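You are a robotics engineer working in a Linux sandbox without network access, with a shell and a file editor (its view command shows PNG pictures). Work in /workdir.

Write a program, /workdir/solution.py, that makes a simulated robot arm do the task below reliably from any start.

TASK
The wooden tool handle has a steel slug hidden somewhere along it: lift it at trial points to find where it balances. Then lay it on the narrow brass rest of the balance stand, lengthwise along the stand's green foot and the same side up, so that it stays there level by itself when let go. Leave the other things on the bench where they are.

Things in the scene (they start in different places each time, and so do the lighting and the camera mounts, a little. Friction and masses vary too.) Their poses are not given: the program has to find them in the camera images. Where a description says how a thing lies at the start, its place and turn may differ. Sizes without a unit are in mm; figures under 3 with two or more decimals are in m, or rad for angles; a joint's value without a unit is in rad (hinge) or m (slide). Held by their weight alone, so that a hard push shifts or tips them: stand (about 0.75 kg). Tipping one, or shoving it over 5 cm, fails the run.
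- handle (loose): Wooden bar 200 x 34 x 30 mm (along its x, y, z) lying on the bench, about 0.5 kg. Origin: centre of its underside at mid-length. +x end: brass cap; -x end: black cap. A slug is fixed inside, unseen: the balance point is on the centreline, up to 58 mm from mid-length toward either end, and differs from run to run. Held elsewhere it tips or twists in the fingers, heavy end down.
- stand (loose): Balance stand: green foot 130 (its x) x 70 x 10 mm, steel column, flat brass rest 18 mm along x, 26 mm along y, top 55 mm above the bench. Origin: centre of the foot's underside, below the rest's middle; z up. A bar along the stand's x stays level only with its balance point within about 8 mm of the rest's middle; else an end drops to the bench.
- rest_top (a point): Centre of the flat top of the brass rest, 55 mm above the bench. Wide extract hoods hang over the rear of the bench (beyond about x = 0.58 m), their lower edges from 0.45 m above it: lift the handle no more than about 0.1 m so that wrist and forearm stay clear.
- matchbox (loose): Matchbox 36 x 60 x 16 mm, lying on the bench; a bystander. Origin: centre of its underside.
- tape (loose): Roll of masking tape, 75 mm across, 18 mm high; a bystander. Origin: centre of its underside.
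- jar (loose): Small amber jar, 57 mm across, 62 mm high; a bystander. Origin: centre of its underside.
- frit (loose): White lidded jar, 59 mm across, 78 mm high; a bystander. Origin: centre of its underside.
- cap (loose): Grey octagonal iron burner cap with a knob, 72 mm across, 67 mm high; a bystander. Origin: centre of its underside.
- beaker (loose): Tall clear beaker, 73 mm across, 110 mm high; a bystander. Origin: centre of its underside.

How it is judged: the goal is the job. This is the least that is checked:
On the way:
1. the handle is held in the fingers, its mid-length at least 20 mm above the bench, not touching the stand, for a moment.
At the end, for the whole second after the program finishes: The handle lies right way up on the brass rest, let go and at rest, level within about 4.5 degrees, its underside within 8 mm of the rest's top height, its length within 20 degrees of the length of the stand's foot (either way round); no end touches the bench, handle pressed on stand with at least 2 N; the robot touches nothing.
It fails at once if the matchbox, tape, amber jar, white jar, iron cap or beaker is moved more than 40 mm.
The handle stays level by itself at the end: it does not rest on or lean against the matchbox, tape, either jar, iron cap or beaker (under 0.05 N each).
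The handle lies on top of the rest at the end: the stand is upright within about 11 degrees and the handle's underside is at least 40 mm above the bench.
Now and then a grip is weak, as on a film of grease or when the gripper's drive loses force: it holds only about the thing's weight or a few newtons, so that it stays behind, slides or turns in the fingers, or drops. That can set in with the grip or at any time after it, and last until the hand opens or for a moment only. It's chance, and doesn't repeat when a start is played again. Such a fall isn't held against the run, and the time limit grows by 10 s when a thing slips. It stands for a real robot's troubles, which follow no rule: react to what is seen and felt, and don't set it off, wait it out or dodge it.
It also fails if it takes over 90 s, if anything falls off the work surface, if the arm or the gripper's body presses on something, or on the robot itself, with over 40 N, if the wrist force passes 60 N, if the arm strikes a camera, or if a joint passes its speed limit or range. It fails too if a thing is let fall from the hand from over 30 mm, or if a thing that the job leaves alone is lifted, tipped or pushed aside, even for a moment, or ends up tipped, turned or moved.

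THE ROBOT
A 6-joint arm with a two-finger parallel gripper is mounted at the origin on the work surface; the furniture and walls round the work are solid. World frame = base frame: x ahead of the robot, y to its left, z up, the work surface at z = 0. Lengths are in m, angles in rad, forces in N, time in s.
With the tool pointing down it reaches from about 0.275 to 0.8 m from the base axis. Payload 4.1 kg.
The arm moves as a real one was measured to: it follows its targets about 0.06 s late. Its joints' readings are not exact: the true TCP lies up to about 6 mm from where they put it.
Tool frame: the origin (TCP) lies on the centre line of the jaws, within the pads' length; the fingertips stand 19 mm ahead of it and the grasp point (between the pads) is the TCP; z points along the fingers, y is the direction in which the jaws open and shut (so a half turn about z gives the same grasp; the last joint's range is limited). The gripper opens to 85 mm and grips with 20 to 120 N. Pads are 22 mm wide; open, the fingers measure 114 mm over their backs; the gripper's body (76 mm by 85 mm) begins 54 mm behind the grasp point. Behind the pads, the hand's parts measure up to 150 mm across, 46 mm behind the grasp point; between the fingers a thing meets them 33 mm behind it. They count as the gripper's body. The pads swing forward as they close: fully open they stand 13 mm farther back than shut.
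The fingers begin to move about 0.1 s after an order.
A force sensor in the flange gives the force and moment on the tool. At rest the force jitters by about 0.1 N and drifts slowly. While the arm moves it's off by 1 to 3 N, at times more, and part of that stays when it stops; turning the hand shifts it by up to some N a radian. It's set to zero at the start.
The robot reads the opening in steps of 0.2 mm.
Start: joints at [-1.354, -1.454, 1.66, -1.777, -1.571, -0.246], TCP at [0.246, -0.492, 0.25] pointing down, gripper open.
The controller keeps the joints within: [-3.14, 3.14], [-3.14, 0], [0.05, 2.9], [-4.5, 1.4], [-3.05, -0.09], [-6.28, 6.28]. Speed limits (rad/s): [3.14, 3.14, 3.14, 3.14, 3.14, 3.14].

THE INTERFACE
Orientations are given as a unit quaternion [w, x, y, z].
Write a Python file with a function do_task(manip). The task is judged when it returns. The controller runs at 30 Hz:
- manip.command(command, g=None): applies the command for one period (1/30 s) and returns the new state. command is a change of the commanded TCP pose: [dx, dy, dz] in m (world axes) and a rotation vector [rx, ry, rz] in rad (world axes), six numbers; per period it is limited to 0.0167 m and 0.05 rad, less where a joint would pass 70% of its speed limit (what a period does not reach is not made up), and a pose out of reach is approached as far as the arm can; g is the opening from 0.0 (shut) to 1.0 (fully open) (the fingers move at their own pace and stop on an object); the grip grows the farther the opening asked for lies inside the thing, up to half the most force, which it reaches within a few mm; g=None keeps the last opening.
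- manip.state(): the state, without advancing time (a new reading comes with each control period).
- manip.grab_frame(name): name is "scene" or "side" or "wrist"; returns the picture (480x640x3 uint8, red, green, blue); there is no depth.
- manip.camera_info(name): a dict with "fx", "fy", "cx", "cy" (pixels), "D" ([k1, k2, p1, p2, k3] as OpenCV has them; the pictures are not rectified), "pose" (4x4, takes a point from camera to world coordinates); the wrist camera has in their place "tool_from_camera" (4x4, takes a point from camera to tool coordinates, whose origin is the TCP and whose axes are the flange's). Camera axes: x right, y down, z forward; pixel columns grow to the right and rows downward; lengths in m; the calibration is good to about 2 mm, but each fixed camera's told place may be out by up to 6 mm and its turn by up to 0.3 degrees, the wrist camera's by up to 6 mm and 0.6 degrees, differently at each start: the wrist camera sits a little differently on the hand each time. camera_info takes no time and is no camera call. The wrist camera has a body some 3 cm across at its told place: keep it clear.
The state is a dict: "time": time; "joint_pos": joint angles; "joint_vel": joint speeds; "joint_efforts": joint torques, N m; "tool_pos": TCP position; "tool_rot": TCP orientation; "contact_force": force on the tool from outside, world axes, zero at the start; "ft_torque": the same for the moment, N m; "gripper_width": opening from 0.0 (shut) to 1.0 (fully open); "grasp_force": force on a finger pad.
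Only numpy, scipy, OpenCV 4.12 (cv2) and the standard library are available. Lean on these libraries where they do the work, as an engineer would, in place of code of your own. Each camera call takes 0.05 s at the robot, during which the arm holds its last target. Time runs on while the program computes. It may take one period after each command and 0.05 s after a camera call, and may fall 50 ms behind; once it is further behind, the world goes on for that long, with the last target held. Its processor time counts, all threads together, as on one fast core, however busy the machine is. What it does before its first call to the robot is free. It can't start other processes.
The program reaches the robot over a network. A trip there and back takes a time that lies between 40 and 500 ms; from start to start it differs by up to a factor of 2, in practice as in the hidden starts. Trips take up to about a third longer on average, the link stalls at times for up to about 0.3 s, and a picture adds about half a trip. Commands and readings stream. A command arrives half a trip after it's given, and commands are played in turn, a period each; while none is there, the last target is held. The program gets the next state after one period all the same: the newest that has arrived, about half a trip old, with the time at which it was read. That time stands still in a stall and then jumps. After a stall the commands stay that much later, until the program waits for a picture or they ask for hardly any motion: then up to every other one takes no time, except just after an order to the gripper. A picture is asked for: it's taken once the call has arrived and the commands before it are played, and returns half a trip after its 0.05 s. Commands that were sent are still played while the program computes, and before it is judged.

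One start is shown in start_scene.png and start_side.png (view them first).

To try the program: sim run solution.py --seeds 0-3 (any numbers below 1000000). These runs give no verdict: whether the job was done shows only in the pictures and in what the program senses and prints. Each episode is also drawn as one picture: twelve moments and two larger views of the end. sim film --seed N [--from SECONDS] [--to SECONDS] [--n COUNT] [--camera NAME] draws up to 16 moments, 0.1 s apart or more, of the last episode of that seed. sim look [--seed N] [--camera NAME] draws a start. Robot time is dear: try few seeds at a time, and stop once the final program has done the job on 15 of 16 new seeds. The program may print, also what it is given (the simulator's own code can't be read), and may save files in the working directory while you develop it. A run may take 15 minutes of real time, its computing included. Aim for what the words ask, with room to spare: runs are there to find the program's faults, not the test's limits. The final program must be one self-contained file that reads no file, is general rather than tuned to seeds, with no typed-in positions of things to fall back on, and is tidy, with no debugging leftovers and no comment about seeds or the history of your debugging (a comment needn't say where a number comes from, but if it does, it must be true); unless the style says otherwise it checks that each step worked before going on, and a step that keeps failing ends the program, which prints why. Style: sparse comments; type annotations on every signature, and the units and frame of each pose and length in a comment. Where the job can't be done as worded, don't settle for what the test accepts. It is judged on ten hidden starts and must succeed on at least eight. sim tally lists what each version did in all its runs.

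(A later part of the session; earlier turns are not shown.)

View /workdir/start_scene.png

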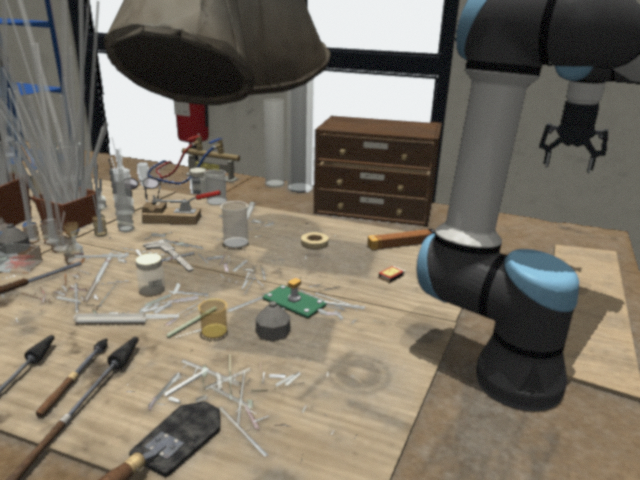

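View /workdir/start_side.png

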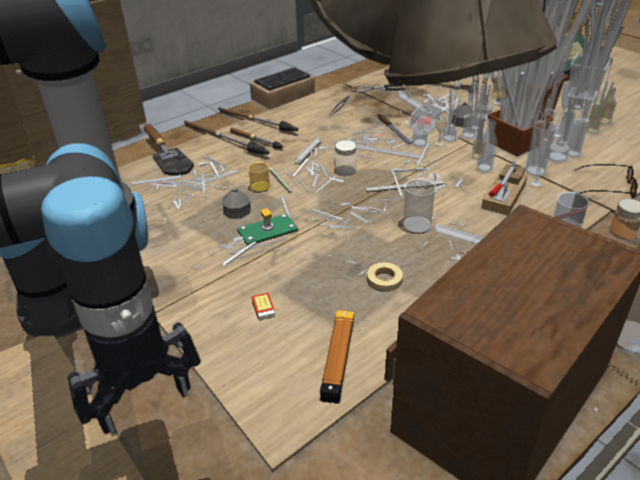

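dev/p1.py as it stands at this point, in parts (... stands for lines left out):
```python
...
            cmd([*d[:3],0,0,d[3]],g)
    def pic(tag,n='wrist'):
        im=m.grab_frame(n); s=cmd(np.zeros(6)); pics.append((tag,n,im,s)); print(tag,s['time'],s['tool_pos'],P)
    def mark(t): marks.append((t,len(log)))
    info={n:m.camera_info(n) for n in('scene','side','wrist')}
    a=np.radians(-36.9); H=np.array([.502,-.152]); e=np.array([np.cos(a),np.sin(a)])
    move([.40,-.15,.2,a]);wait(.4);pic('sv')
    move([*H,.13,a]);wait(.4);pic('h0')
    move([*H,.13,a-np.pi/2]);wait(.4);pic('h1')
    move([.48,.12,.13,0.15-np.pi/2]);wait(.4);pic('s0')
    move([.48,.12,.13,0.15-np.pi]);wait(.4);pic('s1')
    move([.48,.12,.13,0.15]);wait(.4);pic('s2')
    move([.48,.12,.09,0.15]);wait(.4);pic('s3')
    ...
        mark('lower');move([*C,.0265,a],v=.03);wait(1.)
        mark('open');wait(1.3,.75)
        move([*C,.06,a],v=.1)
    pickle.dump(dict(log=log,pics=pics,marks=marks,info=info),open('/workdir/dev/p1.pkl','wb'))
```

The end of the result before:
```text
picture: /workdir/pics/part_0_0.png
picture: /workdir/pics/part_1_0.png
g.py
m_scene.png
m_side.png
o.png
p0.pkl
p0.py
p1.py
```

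View /workdir/pics/part_0_0.png

View /workdir/pics/part_1_0.png

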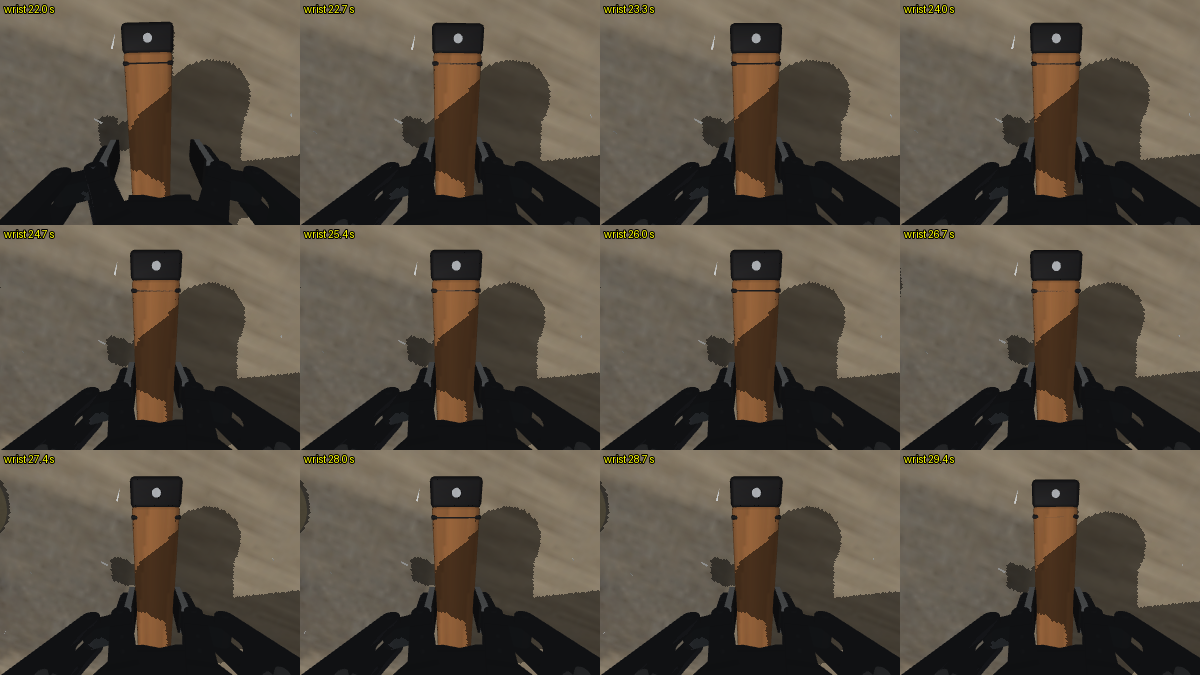

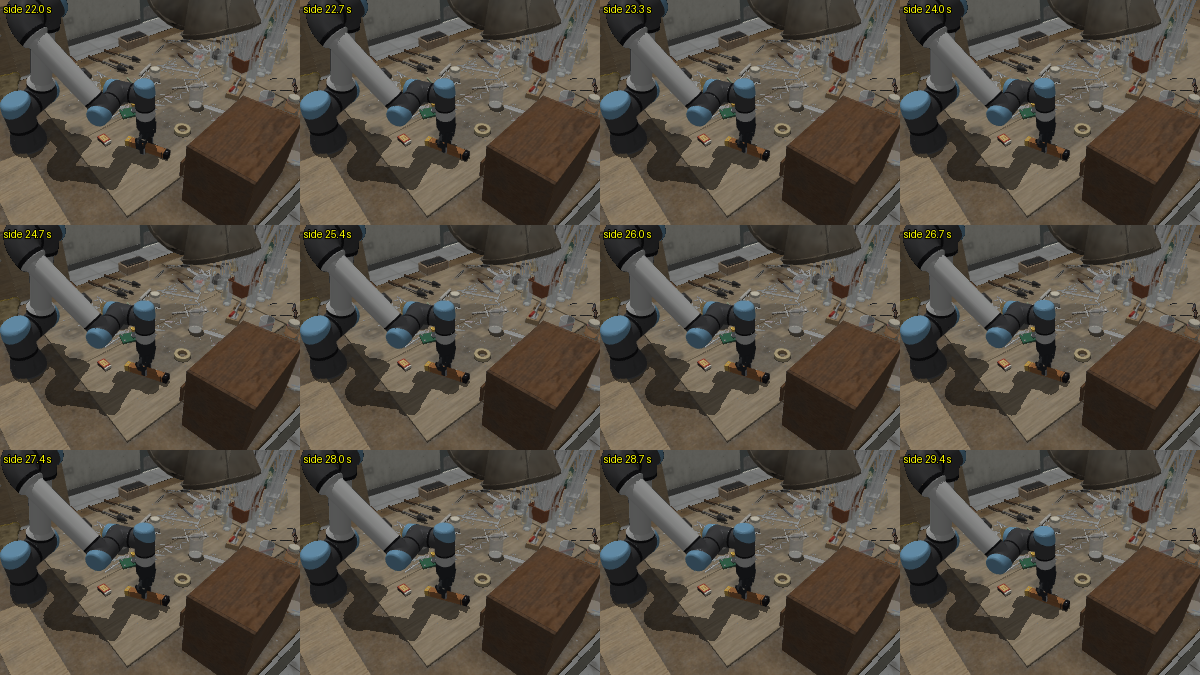

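```bash
cd /workdir; python3 - <<'E'
s=open('dev/p1.py').read()
s=s.replace("    def mark(t): marks.append((t,len(log)))","""    def mark(t): marks.append((t,len(log)))
    def save(): pickle.dump(dict(log=log,pics=pics,marks=marks,info=info),open('/workdir/dev/p1.pkl','wb'))
    def lower(z):
        f0=np.mean([l['contact_force'][2] for l in log[-8:]])
        while P[2]>z:
            P[2]-=.0002; s=cmd([0,0,-.0002,0,0,0])
            if s['contact_force'][2]-f0>6: break
        print('stopped',P[2])""")
s=s[:s.index("    move([.40,-.15")]+'''    try:
        move([*H,.13,a-np.pi/2]);wait(.3);pic('h1')
        move([.48,.12,.13,0.15-np.pi]);wait(.3);pic('s1')
        move([.48,.12,.13,0.15]);wait(.3);pic('s2')
        move([.48,.12,.09,0.15]);wait(.3);pic('s3')
        move([*H,.13,a]);wait(.3);pic('h0')
        for off,g in((0,0.),(-.03,0.)):
            C=H+off*e
            move([*C,.06],g=.75) if 0 else move([*C,.06,a],g=.75)
            move([*C,.026,a],v=.1,g=.75);mark('down');wait(1);pic('open')
            mark('close');wait(1.5,g);pic('closed')
            mark('lift');move([*C,.038,a],v=.03);wait(2.);pic('lifted');pic('lifted','side')
            mark('lift2');move([*C,.045,a],v=.03);wait(1.);pic('lifted2')
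            mark('lower');lower(.025);mark('low');wait(.7);pic('low')
            mark('open');wait(1.3,.75)
            move([*C,.06,a],v=.1);save()
    finally: save()
'''
open('dev/p1.py','w').write(s)
E
sim run dev/p1.py --seeds 0; cat > dev/show.py <<'E'
import pickle,numpy as np,cv2,sys
np.set_printoptions(precision=3,suppress=True,linewidth=170)
d=pickle.load(open('dev/p1.pkl','rb'))
mk={i:t for t,i in d['marks']}
from scipy.spatial.transform import Rotation as Rot
i0=d['marks'][0][1]
for i,l in enumerate(d['log']):
    if i in mk: print('--',mk[i])
    if i%(3 if i>i0 else 15)==0:
        q=l['tool_rot'];R=Rot.from_quat([*q[1:],q[0]]).as_matrix()
        print('%.2f z%.4f c%.4f w%.1f g%.1f'%(l['time'],l['tool_pos'][2],l['cmd'][2],l['gripper_width']*85,l['grasp_force']),(R.T@l['contact_force']).round(2),R.T@l['ft_torque'])
ims=[p[2] for p in d['pics'] if p[1]=='wrist'][:12]
while len(ims)<12: ims.append(ims[0]*0)
cv2.imwrite('dev/o.png',np.vstack([np.hstack(ims[i:i+3]) for i in (0,3,6,9)])[...,::-1])
E
python3 dev/show.py
```

View /workdir/dev/o.png

```text
seed 0: ran (43.83 s, 0.05 s of it while the program computed)
  peaks (forces smoothed over 0.04 s; joint_speed as a share of its limit): {'wrist_N': 24.91, 'joint_speed': 0.38}
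  printed:
    h1 3.1333 [ 0.502 -0.152  0.13 ] [ 0.502  -0.152   0.13   -2.2148]
    s1 5.325 [0.48 0.12 0.13] [ 0.48    0.12    0.13   -2.9916]
    s2 9.7833 [0.48 0.12 0.13] [0.48 0.12 0.13 0.15]
    s3 10.6917 [0.48 0.12 0.09] [0.48 0.12 0.09 0.15]
    h0 12.8917 [ 0.502 -0.152  0.13 ] [ 0.502 -0.152  0.13  -0.644]
    open 15.0917 [ 0.502 -0.152  0.026] [ 0.502 -0.152  0.026 -0.644]
    closed 16.8083 [ 0.5023 -0.1521  0.0263] [ 0.502 -0.152  0.026 -0.644]
    lifted 19.6333 [ 0.5018 -0.1519  0.0377] [ 0.502 -0.152  0.038 -0.644]
    lifted 19.8667 [ 0.5018 -0.1519  0.0377] [ 0.502 -0.152  0.038 -0.644]
    lifted2 21.5 [ 0.5018 -0.1519  0.0446] [ 0.502 -0.152  0.045 -0.644]
    stopped 0.02480000000000012
    low 25.775 [ 0.5028 -0.1524  0.0262] [ 0.502  -0.152   0.0248 -0.644 ]
    open 29.7833 [ 0.478 -0.134  0.026] [ 0.478 -0.134  0.026 -0.644]
    closed 31.5083 [ 0.4783 -0.1341  0.0263] [ 0.478 -0.134  0.026 -0.644]
    lifted 34.3833 [ 0.4777 -0.1338  0.0376] [ 0.478 -0.134  0.038 -0.644]
    lifted 34.7333 [ 0.4777 -0.1338  0.0377] [ 0.478 -0.134  0.038 -0.644]
    lifted2 36.3583 [ 0.4777 -0.1338  0.0446] [ 0.478 -0.134  0.045 -0.644]
    stopped 0.025200000000000118
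    low 40.5583 [ 0.4787 -0.1343  0.0262] [ 0.478  -0.134   0.0252 -0.644 ]
seed 0 drawn, picture: /workdir/pics/film_3_0.png
1 run
0.00 z0.2503 c0.2502 w85.0 g0.0 [0. 0. 0.] [ 0.001  0.001 -0.001]
0.49 z0.2440 c0.2378 w85.0 g0.0 [ 0.19  0.03 -0.29] [-0.049  0.023 -0.005]
0.99 z0.2208 c0.2101 w85.0 g0.0 [ 0.64 -1.29  0.49] [0.036 0.037 0.007]
1.48 z0.1889 c0.1767 w85.0 g0.0 [ 1.06 -3.4  -0.43] [0.085 0.051 0.004]
2.00 z0.1558 c0.1471 w85.0 g0.0 [ 1.36 -5.25 -0.06] [0.161 0.02  0.004]
2.50 z0.1342 c0.1309 w85.0 g0.0 [ 0.92 -6.33  0.44] [ 0.214 -0.003 -0.007]
3.17 z0.1300 c0.1300 w85.0 g0.0 [ 0.86 -6.68  0.22] [ 0.236  0.029 -0.006]
3.67 z0.1300 c0.1300 w85.0 g0.0 [ 1.51 -7.4   0.17] [ 0.293  0.061 -0.03 ]
4.18 z0.1301 c0.1300 w85.0 g0.0 [ -0.62 -10.54   0.07] [ 0.314 -0.032 -0.018]
4.67 z0.1300 c0.1300 w85.0 g0.0 [ -2.5  -10.24   0.23] [ 0.258 -0.096 -0.048]
5.36 z0.1300 c0.1300 w85.0 g0.0 [ -2.78 -10.14   0.  ] [ 0.347 -0.117 -0.054]
5.86 z0.1300 c0.1300 w85.0 g0.0 [ -2.66 -10.06   0.07] [ 0.347 -0.083 -0.066]
6.37 z0.1300 c0.1300 w85.0 g0.0 [-0.33 -9.    0.18] [ 0.307 -0.031 -0.016]
6.84 z0.1300 c0.1300 w85.0 g0.0 [ 1.07 -6.64 -0.13] [ 0.211  0.029 -0.013]
7.36 z0.1300 c0.1300 w85.0 g0.0 [ 1.27 -2.62 -0.24] [ 0.062  0.04  -0.001]
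7.86 z0.1300 c0.1300 w85.0 g0.0 [-0.39  0.49 -0.66] [-0.037 -0.003 -0.005]
8.36 z0.1300 c0.1300 w85.0 g0.0 [-3.55  3.66  0.08] [-0.102 -0.121 -0.037]
8.85 z0.1300 c0.1300 w85.0 g0.0 [-6.76  2.35  0.53] [-0.108 -0.21  -0.054]
9.37 z0.1300 c0.1300 w85.0 g0.0 [-7.08  2.33  0.14] [-0.087 -0.26  -0.082]
10.05 z0.1205 c0.1004 w85.0 g0.0 [-7.42  1.18 -0.7 ] [-0.062 -0.254 -0.062]
10.72 z0.0900 c0.0900 w85.0 g0.0 [-7.46  1.97 -0.25] [-0.073 -0.248 -0.058]
11.24 z0.0952 c0.0997 w85.0 g0.0 [-7.03  1.13  0.32] [-0.024 -0.265 -0.07 ]
11.74 z0.1116 c0.1171 w85.0 g0.0 [-3.71  4.09 -0.06] [-0.081 -0.151 -0.058]
12.23 z0.1266 c0.1293 w85.0 g0.0 [-2.95  2.11 -0.47] [-0.127 -0.075 -0.016]
12.93 z0.1300 c0.1288 w85.0 g0.0 [-2.65  1.45  0.15] [-0.066 -0.091 -0.048]
13.42 z0.0643 c0.0569 w63.8 g0.0 [-2.59  1.19  1.43] [-0.062 -0.072 -0.018]
-- down
13.93 z0.0282 c0.0260 w63.8 g0.0 [-2.73  2.46  0.41] [-0.057 -0.089 -0.01 ]
14.01 z0.0260 c0.0260 w63.8 g0.0 [-2.77  1.88  0.21] [-0.059 -0.088 -0.008]
14.13 z0.0259 c0.0260 w63.8 g0.0 [-2.56  1.7  -0.06] [-0.062 -0.099 -0.021]
14.23 z0.0260 c0.0260 w63.8 g0.0 [-2.58  1.88 -0.27] [-0.062 -0.09  -0.026]
14.32 z0.0260 c0.0260 w63.8 g0.0 [-2.58  1.67 -0.05] [-0.071 -0.08  -0.026]
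14.43 z0.0260 c0.0260 w63.8 g0.0 [-2.42  2.    0.16] [-0.081 -0.069 -0.015]
14.53 z0.0260 c0.0260 w63.8 g0.0 [-2.46  1.68 -0.28] [-0.054 -0.093 -0.025]
14.64 z0.0260 c0.0260 w63.8 g0.0 [-2.6   1.98  0.02] [-0.058 -0.101 -0.041]
14.73 z0.0260 c0.0260 w63.8 g0.0 [-2.54  1.73 -0.16] [-0.063 -0.084 -0.014]
14.84 z0.0260 c0.0260 w63.8 g0.0 [-2.58  1.97 -0.11] [-0.067 -0.089 -0.001]
-- close
15.12 z0.0260 c0.0260 w63.8 g0.0 [-2.58  1.86 -0.01] [-0.074 -0.101 -0.025]
15.22 z0.0260 c0.0260 w63.8 g0.0 [-2.75  1.82 -0.36] [-0.069 -0.091 -0.033]
15.32 z0.0260 c0.0260 w59.1 g0.0 [-2.57  1.79  0.05] [-0.057 -0.063 -0.006]
15.43 z0.0260 c0.0260 w44.5 g0.0 [-2.49  1.82 -0.18] [-0.067 -0.08  -0.023]
15.53 z0.0264 c0.0260 w32.8 g61.2 [-1.86  1.56  0.79] [0.086 0.099 0.002]
15.63 z0.0263 c0.0260 w32.8 g61.7 [-2.05  1.83 -4.04] [-0.018 -0.037 -0.01 ]
15.72 z0.0263 c0.0260 w32.8 g61.7 [-2.06  1.82 -4.12] [-0.021 -0.023 -0.028]
15.82 z0.0263 c0.0260 w32.8 g61.7 [-2.12  1.95 -3.98] [-0.017 -0.031 -0.016]
15.93 z0.0264 c0.0260 w32.8 g61.7 [-2.12  1.9  -3.97] [ 0.002 -0.036 -0.011]
16.02 z0.0263 c0.0260 w32.8 g61.7 [-2.13  1.87 -4.12] [-0.011 -0.05  -0.01 ]
16.13 z0.0263 c0.0260 w32.8 g61.7 [-2.14  2.   -4.21] [-0.01  -0.033 -0.033]
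16.23 z0.0263 c0.0260 w32.8 g61.7 [-2.05  1.83 -4.03] [ 0.004 -0.032 -0.028]
16.32 z0.0264 c0.0260 w32.8 g61.7 [-2.18  2.01 -4.21] [-0.011 -0.018 -0.025]
16.40 z0.0263 c0.0260 w32.8 g61.7 [-2.15  2.02 -4.04] [-0.018 -0.029 -0.021]
16.52 z0.0263 c0.0260 w32.8 g61.7 [-2.26  1.89 -4.34] [-0.011 -0.054 -0.012]
16.81 z0.0263 c0.0260 w32.8 g61.7 [-2.43  1.86 -4.07] [-0.01  -0.035 -0.026]
-- lift
16.89 z0.0263 c0.0268 w32.8 g61.7 [-1.99  1.93 -4.02] [ 0.001 -0.032 -0.016]
17.00 z0.0264 c0.0288 w32.8 g61.0 [-1.72  1.98  2.47] [-0.011  0.089 -0.012]
17.11 z0.0276 c0.0315 w32.8 g60.5 [-2.61  1.7   4.9 ] [-0.054  0.147 -0.01 ]
17.22 z0.0300 c0.0343 w32.8 g60.5 [-2.41  1.94  6.08] [-0.072  0.171 -0.006]
17.30 z0.0323 c0.0366 w32.8 g60.5 [-2.63  2.16  6.04] [-0.086  0.199 -0.001]
17.41 z0.0351 c0.0379 w32.8 g60.5 [-2.19  2.04  6.01] [-0.095  0.181 -0.011]
17.51 z0.0370 c0.0380 w32.8 g60.5 [-2.2   2.45  6.05] [-0.092  0.16  -0.015]
17.61 z0.0377 c0.0380 w32.8 g60.5 [-2.77  2.09  6.07] [-0.094  0.189 -0.009]
17.71 z0.0377 c0.0380 w32.8 g60.5 [-2.62  2.51  6.31] [-0.093  0.169 -0.027]
17.80 z0.0377 c0.0380 w32.8 g60.5 [-2.77  2.04  6.22] [-0.089  0.174 -0.036]
17.90 z0.0377 c0.0380 w32.8 g60.5 [-2.7   2.23  6.11] [-0.098  0.19  -0.032]
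18.01 z0.0377 c0.0380 w32.8 g60.5 [-2.56  2.32  6.06] [-0.091  0.165 -0.035]
18.12 z0.0377 c0.0380 w32.8 g60.5 [-2.57  2.11  6.2 ] [-0.099  0.168 -0.026]
18.21 z0.0377 c0.0380 w32.8 g60.5 [-2.84  2.31  6.3 ] [-0.095  0.155 -0.023]
18.31 z0.0377 c0.0380 w32.8 g60.5 [-2.55  2.43  6.  ] [-0.088  0.163 -0.023]
18.38 z0.0376 c0.0380 w32.8 g60.5 [-2.79  2.21  6.17] [-0.079  0.168  0.004]
18.51 z0.0377 c0.0380 w32.8 g60.5 [-2.73  2.2   6.12] [-0.091  0.181 -0.011]
18.62 z0.0377 c0.0380 w32.8 g60.5 [-2.65  2.4   6.07] [-0.091  0.174 -0.025]
18.71 z0.0377 c0.0380 w32.8 g60.5 [-2.66  2.15  6.11] [-0.093  0.197 -0.011]
18.80 z0.0376 c0.0380 w32.8 g60.5 [-2.57  2.3   6.55] [-0.092  0.184 -0.006]
18.91 z0.0376 c0.0380 w32.8 g60.5 [-2.51  2.2   6.24] [-0.108  0.185 -0.007]
19.01 z0.0377 c0.0380 w32.8 g60.5 [-2.68  2.27  6.42] [-0.094  0.169  0.001]
19.08 z0.0377 c0.0380 w32.8 g60.5 [-2.67  2.26  6.17] [-0.089  0.163 -0.015]
19.20 z0.0377 c0.0380 w32.8 g60.5 [-2.38  2.27  6.21] [-0.084  0.165 -0.017]
19.31 z0.0377 c0.0380 w32.8 g60.5 [-2.54  2.22  6.25] [-0.101  0.144 -0.024]
19.41 z0.0377 c0.0380 w32.8 g60.5 [-2.69  2.24  6.07] [-0.083  0.156 -0.018]
19.87 z0.0377 c0.0380 w32.8 g60.5 [-2.4   2.39  6.11] [-0.098  0.167 -0.006]
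-- lift2
19.97 z0.0376 c0.0391 w32.8 g60.5 [-2.35  2.2   6.08] [-0.078  0.181 -0.033]
20.07 z0.0380 c0.0415 w32.8 g60.5 [-2.37  1.96  6.72] [-0.094  0.155 -0.023]
20.16 z0.0397 c0.0439 w32.8 g60.5 [-2.19  2.07  6.02] [-0.092  0.174  0.002]
20.26 z0.0422 c0.0450 w32.8 g60.5 [-2.33  1.84  5.75] [-0.074  0.168 -0.013]
20.37 z0.0444 c0.0450 w32.8 g60.5 [-2.3   2.42  5.13] [-0.061  0.179  0.006]
20.47 z0.0447 c0.0450 w32.8 g60.5 [-2.12  2.17  5.8 ] [-0.084  0.196 -0.009]
20.57 z0.0447 c0.0450 w32.8 g60.5 [-2.17  1.98  5.88] [-0.086  0.179 -0.027]
20.65 z0.0447 c0.0450 w32.8 g60.5 [-2.19  1.84  5.75] [-0.086  0.175 -0.015]
20.77 z0.0447 c0.0450 w32.8 g60.5 [-2.18  1.9   5.74] [-0.067  0.196 -0.016]
20.86 z0.0446 c0.0450 w32.8 g60.5 [-2.01  1.96  5.74] [-0.087  0.198  0.001]
20.95 z0.0446 c0.0450 w32.8 g60.5 [-2.19  1.75  5.71] [-0.097  0.202 -0.013]
21.07 z0.0447 c0.0450 w32.8 g60.5 [-2.1   1.8   5.98] [-0.082  0.187 -0.011]
21.17 z0.0447 c0.0450 w32.8 g60.5 [-2.24  1.9   5.8 ] [-0.093  0.19   0.002]
21.27 z0.0447 c0.0450 w32.8 g60.5 [-2.17  1.79  5.76] [-0.071  0.183 -0.024]
-- lower
21.56 z0.0446 c0.0446 w32.8 g60.5 [-2.13  1.87  5.72] [-0.07   0.2   -0.006]
21.64 z0.0446 c0.0440 w32.8 g60.5 [-2.28  1.75  5.77] [-0.084  0.168 -0.014]
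21.75 z0.0440 c0.0434 w32.8 g60.5 [-2.63  1.34  5.87] [-0.047  0.181 -0.022]
21.86 z0.0434 c0.0428 w32.8 g60.5 [-2.11  1.86  5.49] [-0.082  0.184 -0.026]
21.95 z0.0428 c0.0422 w32.8 g60.5 [-2.46  1.83  5.43] [-0.061  0.173 -0.013]
22.04 z0.0423 c0.0416 w32.8 g60.5 [-2.56  1.82  5.35] [-0.073  0.193 -0.011]
22.15 z0.0416 c0.0410 w32.8 g60.5 [-2.7   1.82  5.64] [-0.084  0.185  0.001]
22.15 z0.0416 c0.0404 w32.8 g60.5 [-2.7   1.82  5.64] [-0.084  0.185  0.001]
22.36 z0.0408 c0.0398 w32.8 g60.5 [-2.74  1.69  5.33] [-0.059  0.173 -0.028]
22.47 z0.0407 c0.0392 w32.8 g60.5 [-2.7   1.85  5.53] [-0.064  0.181 -0.026]
22.55 z0.0402 c0.0386 w32.8 g60.5 [-2.54  1.94  5.77] [-0.071  0.166 -0.016]
22.66 z0.0395 c0.0380 w32.8 g60.5 [-2.53  1.99  5.45] [-0.087  0.185 -0.015]
22.75 z0.0390 c0.0374 w32.8 g60.5 [-2.41  1.71  5.64] [-0.077  0.174 -0.026]
22.86 z0.0384 c0.0368 w32.8 g60.5 [-2.42  1.38  5.51] [-0.068  0.173 -0.024]
22.96 z0.0377 c0.0362 w32.8 g60.5 [-2.89  1.8   5.49] [-0.059  0.188 -0.014]
23.06 z0.0372 c0.0356 w32.8 g60.5 [-2.46  2.28  5.09] [-0.068  0.175 -0.028]
23.16 z0.0365 c0.0350 w32.8 g60.5 [-2.65  2.01  5.23] [-0.066  0.2   -0.008]
23.24 z0.0360 c0.0344 w32.8 g60.5 [-2.61  2.16  5.21] [-0.069  0.179 -0.021]
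23.36 z0.0354 c0.0338 w32.8 g60.5 [-2.51  1.78  5.3 ] [-0.067  0.175 -0.022]
23.46 z0.0347 c0.0332 w32.8 g60.5 [-2.53  1.86  5.09] [-0.075  0.177 -0.031]
23.56 z0.0342 c0.0326 w32.8 g60.5 [-2.3   1.71  5.24] [-0.054  0.175 -0.027]
23.66 z0.0335 c0.0320 w32.8 g60.5 [-2.5   2.18  5.48] [-0.099  0.185 -0.012]
23.77 z0.0329 c0.0314 w32.8 g60.5 [-2.55  2.02  5.26] [-0.095  0.175 -0.008]
23.86 z0.0323 c0.0308 w32.8 g60.5 [-2.4   2.    5.48] [-0.091  0.181 -0.041]
23.96 z0.0317 c0.0302 w32.8 g60.5 [-2.29  1.53  5.54] [-0.079  0.185 -0.011]
24.05 z0.0312 c0.0296 w32.8 g60.5 [-2.51  1.74  5.85] [-0.078  0.182 -0.012]
24.06 z0.0311 c0.0290 w32.8 g60.5 [-2.44  1.93  5.88] [-0.076  0.178 -0.02 ]
24.06 z0.0311 c0.0284 w32.8 g60.5 [-2.44  1.93  5.88] [-0.076  0.178 -0.02 ]
24.37 z0.0294 c0.0278 w32.8 g60.5 [-2.38  1.84  5.27] [-0.083  0.173  0.001]
24.44 z0.0291 c0.0272 w32.8 g60.5 [-2.29  2.21  5.13] [-0.075  0.201 -0.002]
24.50 z0.0288 c0.0266 w32.8 g60.5 [-2.35  2.24  5.41] [-0.069  0.173 -0.036]
24.64 z0.0280 c0.0260 w32.8 g60.5 [-2.68  1.74  5.31] [-0.076  0.17  -0.02 ]
24.76 z0.0272 c0.0254 w32.8 g60.5 [-3.12  2.03  5.4 ] [-0.073  0.154 -0.024]
24.86 z0.0267 c0.0248 w32.8 g60.5 [-2.33  1.63  4.21] [-0.068  0.093 -0.023]
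-- low
24.95 z0.0264 c0.0248 w32.8 g61.6 [-4.37  2.12 -4.38] [-0.078 -0.557 -0.026]
25.07 z0.0263 c0.0248 w32.8 g62.8 [ -6.39   2.06 -14.46] [-0.102 -1.151 -0.016]
25.16 z0.0262 c0.0248 w32.8 g63.8 [ -7.8    2.51 -22.29] [-0.14  -1.593 -0.002]
25.26 z0.0261 c0.0248 w32.8 g64.2 [ -8.47   2.32 -24.13] [-0.167 -1.73  -0.013]
25.36 z0.0261 c0.0248 w32.8 g64.1 [ -7.94   2.21 -23.22] [-0.158 -1.638 -0.002]
25.45 z0.0261 c0.0248 w32.8 g64.1 [ -7.96   2.29 -23.39] [-0.151 -1.638 -0.005]
25.56 z0.0261 c0.0248 w32.8 g64.1 [ -8.16   2.25 -23.11] [-0.16  -1.635 -0.015]
-- open
25.78 z0.0262 c0.0248 w32.8 g64.1 [ -7.94   2.06 -23.34] [-0.138 -1.622 -0.008]
25.78 z0.0262 c0.0248 w32.8 g64.1 [ -7.94   2.06 -23.34] [-0.138 -1.622 -0.008]
26.04 z0.0261 c0.0248 w32.8 g64.1 [ -7.96   2.39 -23.51] [-0.127 -1.637 -0.032]
26.14 z0.0259 c0.0248 w35.2 g0.0 [-2.33  2.17  1.13] [-0.103 -0.113 -0.019]
26.24 z0.0249 c0.0248 w49.6 g0.0 [-2.74  2.27  0.04] [-0.074 -0.088 -0.024]
26.33 z0.0248 c0.0248 w62.6 g0.0 [-2.47  2.07  0.05] [-0.067 -0.086 -0.01 ]
26.44 z0.0248 c0.0248 w63.8 g0.0 [-2.53  2.05  0.15] [-0.098 -0.103 -0.019]
26.53 z0.0248 c0.0248 w63.8 g0.0 [-2.46  2.14  0.12] [-0.079 -0.06  -0.03 ]
26.63 z0.0248 c0.0248 w63.8 g0.0 [-2.55  2.05  0.42] [-0.086 -0.092 -0.025]
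26.74 z0.0248 c0.0248 w63.8 g0.0 [-2.65  2.09  0.21] [-0.09  -0.079 -0.025]
26.84 z0.0248 c0.0248 w63.8 g0.0 [-2.59  2.18  0.06] [-0.064 -0.09  -0.017]
26.92 z0.0248 c0.0248 w63.8 g0.0 [-2.52  2.17  0.22] [-0.08  -0.087 -0.035]
26.92 z0.0248 c0.0248 w63.8 g0.0 [-2.52  2.17  0.22] [-0.08  -0.087 -0.035]
27.14 z0.0248 c0.0263 w63.8 g0.0 [-2.52  2.32  0.34] [-0.082 -0.074 -0.02 ]
27.24 z0.0248 c0.0330 w63.8 g0.0 [-2.74  2.07  0.08] [-0.069 -0.098 -0.019]
27.32 z0.0254 c0.0424 w63.8 g0.0 [-2.4   1.54  0.84] [-0.091 -0.069 -0.026]
27.44 z0.0317 c0.0518 w63.8 g0.0 [-2.55  2.05  0.54] [-0.065 -0.081 -0.019]
27.54 z0.0409 c0.0585 w63.8 g0.0 [-2.17  1.53  0.46] [-0.066 -0.084 -0.029]
27.63 z0.0498 c0.0600 w63.8 g0.0 [-2.92  1.89 -0.43] [-0.063 -0.082 -0.014]
27.73 z0.0574 c0.0600 w63.8 g0.0 [-2.5   2.09 -0.13] [-0.062 -0.081 -0.021]
27.83 z0.0602 c0.0600 w63.8 g0.0 [-2.06  1.87 -0.01] [-0.073  0.041 -0.021]
27.94 z0.0601 c0.0600 w63.8 g0.0 [-1.58  2.77  0.1 ] [-0.063 -0.024 -0.017]
28.04 z0.0600 c0.0596 w63.8 g0.0 [-1.87  1.72 -0.71] [-0.05 -0.09 -0.02]
28.14 z0.0600 c0.0547 w63.8 g0.0 [-3.04  1.05  0.78] [-0.062 -0.19  -0.018]
28.24 z0.0598 c0.0462 w63.8 g0.0 [-2.66  2.15 -0.23] [-0.083 -0.117 -0.026]
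28.33 z0.0562 c0.0368 w63.8 g0.0 [-2.64  1.57 -0.86] [-0.064 -0.061 -0.006]
28.42 z0.0499 c0.0291 w63.8 g0.0 [-3.15  2.49 -1.04] [-0.066 -0.074 -0.005]
28.42 z0.0499 c0.0260 w63.8 g0.0 [-3.15  2.49 -1.04] [-0.066 -0.074 -0.005]
-- down
28.42 z0.0499 c0.0260 w63.8 g0.0 [-3.15  2.49 -1.04] [-0.066 -0.074 -0.005]
28.74 z0.0311 c0.0260 w63.8 g0.0 [-2.98  1.75 -1.29] [-0.043 -0.116 -0.012]
28.83 z0.0277 c0.0260 w63.8 g0.0 [-2.42  2.28  0.63] [-0.043 -0.098 -0.024]
28.94 z0.0259 c0.0260 w63.8 g0.0 [-2.41  1.86 -0.35] [-0.072 -0.103 -0.023]
29.04 z0.0260 c0.0260 w63.8 g0.0 [-2.51  1.98 -0.23] [-0.06  -0.087 -0.011]
29.13 z0.0260 c0.0260 w63.8 g0.0 [-2.54  2.23 -0.34] [-0.08  -0.095 -0.015]
29.24 z0.0260 c0.0260 w63.8 g0.0 [-2.47  2.08 -0.25] [-0.058 -0.084 -0.013]
29.34 z0.0260 c0.0260 w63.8 g0.0 [-2.47  1.98 -0.33] [-0.069 -0.099 -0.02 ]
29.45 z0.0260 c0.0260 w63.8 g0.0 [-2.67  2.06 -0.21] [-0.073 -0.088 -0.015]
29.53 z0.0260 c0.0260 w63.8 g0.0 [-2.57  2.06 -0.13] [-0.068 -0.086 -0.005]
-- close
29.85 z0.0260 c0.0260 w63.8 g0.0 [-2.37  1.79 -0.12] [-0.076 -0.068 -0.002]
29.95 z0.0260 c0.0260 w63.8 g0.0 [-2.46  2.13 -0.11] [-0.073 -0.071 -0.021]
30.05 z0.0260 c0.0260 w53.2 g0.0 [-2.5   1.79 -0.05] [-0.075 -0.081 -0.028]
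30.14 z0.0260 c0.0260 w39.4 g0.0 [-2.4   2.   -0.12] [-0.071 -0.075 -0.028]
30.15 z0.0260 c0.0260 w38.1 g0.0 [-2.37  2.24 -0.2 ] [-0.06  -0.08  -0.026]
30.36 z0.0263 c0.0260 w32.8 g62.0 [-2.25  1.91 -4.65] [ 0.03  -0.037 -0.002]
30.43 z0.0263 c0.0260 w32.8 g62.0 [-2.13  1.93 -4.78] [ 0.011 -0.059 -0.029]
30.54 z0.0264 c0.0260 w32.8 g62.0 [-2.12  1.68 -4.68] [ 0.05  -0.038 -0.016]
30.65 z0.0264 c0.0260 w32.8 g62.0 [-2.15  1.5  -4.73] [ 0.028 -0.039 -0.036]
30.74 z0.0263 c0.0260 w32.8 g62.0 [-2.36  1.75 -4.72] [ 0.033 -0.043 -0.018]
30.82 z0.0263 c0.0260 w32.8 g62.0 [-2.08  1.75 -4.69] [ 0.029 -0.046 -0.021]
30.95 z0.0263 c0.0260 w32.8 g62.0 [-2.25  1.77 -4.81] [ 0.003 -0.033 -0.026]
31.05 z0.0264 c0.0260 w32.8 g62.0 [-2.42  1.63 -4.61] [ 0.042 -0.04  -0.008]
31.15 z0.0263 c0.0260 w32.8 g62.0 [-2.16  1.78 -4.8 ] [ 0.021 -0.047 -0.025]
31.24 z0.0264 c0.0260 w32.8 g62.0 [-2.23  1.6  -4.59] [ 0.047 -0.046 -0.024]
-- lift
31.53 z0.0263 c0.0261 w32.8 g62.0 [-2.07  1.67 -4.67] [ 0.016 -0.051 -0.028]
31.65 z0.0263 c0.0274 w32.8 g62.0 [-1.85  1.78 -4.26] [ 0.048 -0.004 -0.022]
31.75 z0.0265 c0.0297 w32.8 g60.9 [-2.81  1.76  5.11] [-0.054 -0.018 -0.014]
31.82 z0.0273 c0.0325 w32.8 g60.9 [-2.31  1.63  5.5 ] [-0.082 -0.013 -0.022]
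31.82 z0.0273 c0.0352 w32.8 g60.9 [-2.31  1.63  5.5 ] [-0.082 -0.013 -0.022]
32.05 z0.0303 c0.0372 w32.8 g60.9 [-2.48  1.85  5.64] [-0.081 -0.025 -0.018]
32.16 z0.0321 c0.0380 w32.8 g60.9 [-2.65  1.81  5.31] [-0.069  0.009 -0.008]
32.25 z0.0346 c0.0380 w32.8 g60.9 [-2.33  1.66  6.  ] [-0.047  0.013 -0.013]
32.35 z0.0368 c0.0380 w32.8 g60.9 [-2.91  1.98  5.75] [-0.062 -0.02  -0.03 ]
32.45 z0.0377 c0.0380 w32.8 g60.9 [-2.46  1.71  5.84] [-0.072  0.009 -0.017]
32.52 z0.0377 c0.0380 w32.8 g60.9 [-2.54  1.63  5.81] [-0.092  0.    -0.014]
32.66 z0.0376 c0.0380 w32.8 g60.9 [-2.36  1.74  5.93] [-0.066  0.004 -0.034]
32.75 z0.0376 c0.0380 w32.8 g60.8 [-2.31  1.83  5.77] [-0.072  0.019 -0.011]
32.86 z0.0377 c0.0380 w32.8 g60.9 [-2.61  1.76  5.82] [-0.082 -0.002 -0.035]
32.94 z0.0376 c0.0380 w32.8 g60.9 [-2.61  1.81  5.87] [-0.084 -0.    -0.011]
33.05 z0.0377 c0.0380 w32.8 g60.9 [-2.48  1.77  5.66] [-0.067 -0.011 -0.01 ]
33.15 z0.0377 c0.0380 w32.8 g60.9 [-2.43  1.79  5.67] [-0.047  0.031  0.008]
33.25 z0.0377 c0.0380 w32.8 g60.9 [-2.54  1.76  5.69] [-0.061  0.016 -0.004]
33.35 z0.0376 c0.0380 w32.8 g60.9 [-2.32  1.77  5.8 ] [-0.056 -0.011 -0.034]
33.45 z0.0377 c0.0380 w32.8 g60.9 [-2.65  1.8   5.73] [-0.062  0.018 -0.018]
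33.55 z0.0376 c0.0380 w32.8 g60.9 [-2.41  1.76  5.83] [-0.047 -0.001 -0.03 ]
33.64 z0.0377 c0.0380 w32.8 g60.9 [-2.42  1.76  5.86] [-0.081 -0.005 -0.008]
33.75 z0.0377 c0.0380 w32.8 g60.9 [-2.33  1.92  5.75] [-0.068  0.01  -0.021]
33.84 z0.0376 c0.0380 w32.8 g60.9 [-2.33  1.91  5.92] [-0.052  0.01  -0.016]
33.96 z0.0377 c0.0380 w32.8 g60.9 [-2.37  1.88  5.77] [-0.086 -0.002 -0.015]
34.05 z0.0377 c0.0380 w32.8 g60.9 [-2.57  1.93  5.71] [-0.086  0.013 -0.019]
34.15 z0.0377 c0.0380 w32.8 g60.9 [-2.28  1.65  5.79] [-0.066 -0.001 -0.038]
-- lift2
34.76 z0.0376 c0.0381 w32.8 g60.9 [-2.41  1.73  5.8 ] [-0.067  0.022 -0.009]
34.88 z0.0377 c0.0398 w32.8 g60.9 [-2.68  1.56  5.64] [-0.052  0.005 -0.028]
34.96 z0.0385 c0.0424 w32.8 g60.9 [-2.24  1.98  6.25] [-0.067 -0.002 -0.007]
35.08 z0.0410 c0.0445 w32.8 g60.8 [-2.16  1.84  6.07] [-0.068  0.006 -0.007]
35.16 z0.0430 c0.0450 w32.8 g60.9 [-1.96  1.96  5.86] [-0.089 -0.    -0.008]
35.27 z0.0447 c0.0450 w32.8 g60.9 [-2.65  2.16  5.46] [-0.09   0.015 -0.022]
35.36 z0.0447 c0.0450 w32.8 g60.9 [-2.51  2.07  5.68] [-0.091 -0.015 -0.027]
35.47 z0.0446 c0.0450 w32.8 g60.9 [-2.46  2.34  5.72] [-0.065  0.016 -0.022]
35.56 z0.0447 c0.0450 w32.8 g60.9 [-2.42  2.26  5.7 ] [-0.085 -0.007 -0.014]
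35.66 z0.0447 c0.0450 w32.8 g60.9 [-2.44  1.99  5.81] [-0.093  0.02  -0.022]
35.77 z0.0447 c0.0450 w32.8 g60.9 [-2.42  2.24  5.65] [-0.092  0.004 -0.013]
35.87 z0.0447 c0.0450 w32.8 g60.9 [-2.4   1.96  5.77] [-0.092  0.008  0.008]
35.96 z0.0446 c0.0450 w32.8 g60.9 [-2.46  1.98  5.87] [-0.088 -0.001 -0.027]
36.07 z0.0447 c0.0450 w32.8 g60.9 [-2.33  1.92  5.91] [-0.072  0.006 -0.031]
36.36 z0.0446 c0.0450 w32.8 g60.9 [-2.42  1.89  5.87] [-0.082  0.003 -0.009]
-- lower
36.45 z0.0446 c0.0444 w32.8 g60.9 [-2.32  2.11  5.75] [-0.067  0.016 -0.034]
36.55 z0.0444 c0.0438 w32.8 g60.9 [-2.24  1.89  5.57] [-0.073  0.023  0.001]
36.66 z0.0437 c0.0432 w32.8 g60.9 [-2.57  2.17  5.67] [-0.08  -0.002 -0.023]
36.75 z0.0432 c0.0426 w32.8 g60.9 [-2.69  2.25  5.63] [-0.083  0.005 -0.004]
36.85 z0.0426 c0.0420 w32.8 g60.9 [-2.59  2.04  5.12] [-0.078 -0.002 -0.018]
36.95 z0.0420 c0.0414 w32.8 g60.9 [-2.35  1.4   5.17] [-0.086  0.028 -0.016]
37.06 z0.0413 c0.0408 w32.8 g60.9 [-2.26  1.71  5.6 ] [-0.091  0.006  0.003]
37.15 z0.0408 c0.0402 w32.8 g60.9 [-2.44  2.03  5.19] [-0.067 -0.01  -0.015]
37.26 z0.0402 c0.0396 w32.8 g60.9 [-2.19  2.    4.91] [-0.069  0.026 -0.018]
37.37 z0.0395 c0.0390 w32.8 g60.9 [-2.29  1.95  4.98] [-0.072  0.021 -0.006]
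37.46 z0.0390 c0.0384 w32.8 g60.9 [-2.06  2.09  5.06] [-0.07   0.031 -0.024]
37.56 z0.0384 c0.0378 w32.8 g60.9 [-2.23  1.88  5.29] [-0.069  0.013 -0.019]
37.67 z0.0377 c0.0372 w32.8 g60.9 [-2.21  2.12  5.15] [-0.094  0.007  0.008]
37.74 z0.0373 c0.0366 w32.8 g60.9 [-2.44  2.28  4.97] [-0.081  0.027 -0.013]
37.86 z0.0366 c0.0360 w32.8 g60.9 [-2.57  2.24  5.09] [-0.061  0.013 -0.015]
37.95 z0.0360 c0.0354 w32.8 g60.9 [-2.38  1.75  4.95] [-0.045  0.018 -0.019]
38.07 z0.0353 c0.0348 w32.8 g60.9 [-2.79  1.82  5.31] [-0.085  0.006 -0.025]
38.17 z0.0347 c0.0342 w32.8 g60.9 [-2.36  2.08  5.21] [-0.08  -0.002 -0.019]
38.23 z0.0343 c0.0336 w32.8 g60.9 [-2.04  2.17  5.16] [-0.079  0.024 -0.014]
38.33 z0.0337 c0.0330 w32.8 g60.9 [-1.89  1.6   5.46] [-0.063  0.027 -0.012]
38.46 z0.0330 c0.0324 w32.8 g60.9 [-2.1   1.79  5.16] [-0.064  0.002 -0.005]
38.56 z0.0324 c0.0318 w32.8 g60.9 [-2.2   1.84  5.31] [-0.068  0.012 -0.01 ]
38.65 z0.0318 c0.0312 w32.8 g60.9 [-2.49  1.69  5.63] [-0.064  0.016 -0.02 ]
38.76 z0.0312 c0.0306 w32.8 g60.9 [-2.06  1.73  5.19] [-0.076  0.022 -0.022]
38.81 z0.0309 c0.0300 w32.8 g60.9 [-2.42  1.81  5.46] [-0.079  0.021 -0.019]
38.95 z0.0301 c0.0294 w32.8 g60.9 [-2.36  1.38  5.57] [-0.063 -0.001 -0.028]
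39.07 z0.0298 c0.0288 w32.8 g60.9 [-2.58  1.5   5.18] [-0.048 -0.01  -0.023]
39.15 z0.0294 c0.0282 w32.8 g60.9 [-2.93  1.35  5.51] [-0.046  0.002 -0.026]
39.26 z0.0287 c0.0276 w32.8 g60.9 [-2.62  1.62  5.53] [-0.059  0.007 -0.007]
39.36 z0.0281 c0.0270 w32.8 g60.9 [-2.87  1.52  5.29] [-0.058  0.007 -0.016]
39.47 z0.0274 c0.0264 w32.8 g60.9 [-2.69  1.8   5.24] [-0.047  0.005 -0.019]
39.56 z0.0269 c0.0258 w32.8 g60.9 [-2.47  1.63  5.4 ] [-0.063  0.002 -0.028]
39.67 z0.0264 c0.0252 w32.8 g61.7 [-4.01  2.05 -2.13] [-0.043 -0.405 -0.016]
-- low
39.75 z0.0263 c0.0252 w32.8 g62.5 [ -5.55   2.01 -10.39] [-0.082 -0.878 -0.006]
39.87 z0.0262 c0.0252 w32.8 g63.9 [ -7.76   2.18 -21.35] [-0.145 -1.518 -0.004]
39.96 z0.0262 c0.0252 w32.8 g64.0 [ -7.71   1.93 -20.15] [-0.125 -1.468 -0.002]
40.06 z0.0262 c0.0252 w32.8 g64.0 [ -7.34   1.91 -19.59] [-0.146 -1.394 -0.015]
40.15 z0.0262 c0.0252 w32.8 g64.0 [ -7.37   1.91 -19.49] [-0.14  -1.388 -0.017]
40.26 z0.0262 c0.0252 w32.8 g64.0 [ -7.18   1.96 -19.69] [-0.122 -1.394 -0.015]
40.36 z0.0262 c0.0252 w32.8 g64.0 [ -7.25   1.89 -19.67] [-0.125 -1.397 -0.011]
-- open
40.65 z0.0262 c0.0252 w32.8 g64.0 [ -7.26   1.97 -19.75] [-0.133 -1.394 -0.014]
40.74 z0.0262 c0.0252 w32.8 g64.0 [ -7.15   1.94 -19.66] [-0.132 -1.388  0.001]
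40.85 z0.0256 c0.0252 w39.7 g0.0 [-3.07  1.84  0.03] [-0.077 -0.126 -0.024]
40.95 z0.0252 c0.0252 w54.5 g0.0 [-2.98  2.07 -0.32] [-0.054 -0.086 -0.038]
41.06 z0.0252 c0.0252 w63.8 g0.0 [-2.78  1.87 -0.34] [-0.06  -0.089 -0.017]
41.14 z0.0252 c0.0252 w63.8 g0.0 [-2.94  1.92 -0.37] [-0.069 -0.09  -0.024]
41.25 z0.0252 c0.0252 w63.8 g0.0 [-2.93  1.79 -0.21] [-0.066 -0.093 -0.024]
41.33 z0.0252 c0.0252 w63.8 g0.0 [-2.83  1.76 -0.6 ] [-0.035 -0.099 -0.022]
41.45 z0.0252 c0.0252 w63.8 g0.0 [-2.74  1.9  -0.61] [-0.063 -0.112 -0.021]
41.55 z0.0252 c0.0252 w63.8 g0.0 [-2.92  1.82 -0.35] [-0.063 -0.108 -0.038]
41.65 z0.0252 c0.0252 w63.8 g0.0 [-2.86  1.89 -0.37] [-0.058 -0.104 -0.029]
41.73 z0.0252 c0.0252 w63.8 g0.0 [-3.04  1.87 -0.39] [-0.061 -0.102 -0.022]
41.85 z0.0252 c0.0252 w63.8 g0.0 [-3.08  1.89 -0.28] [-0.065 -0.105 -0.017]
41.96 z0.0252 c0.0267 w63.8 g0.0 [-2.74  1.9  -0.58] [-0.068 -0.1   -0.024]
42.05 z0.0254 c0.0333 w63.8 g0.0 [-2.63  1.7   0.38] [-0.074 -0.109 -0.02 ]
42.15 z0.0291 c0.0426 w63.8 g0.0 [-2.28  1.62  0.77] [-0.063 -0.091 -0.009]
42.25 z0.0371 c0.0519 w63.8 g0.0 [-1.46  1.5  -0.02] [-0.087 -0.087 -0.003]
42.33 z0.0452 c0.0585 w63.8 g0.0 [-1.92  2.39  0.1 ] [-0.079 -0.076 -0.014]
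```

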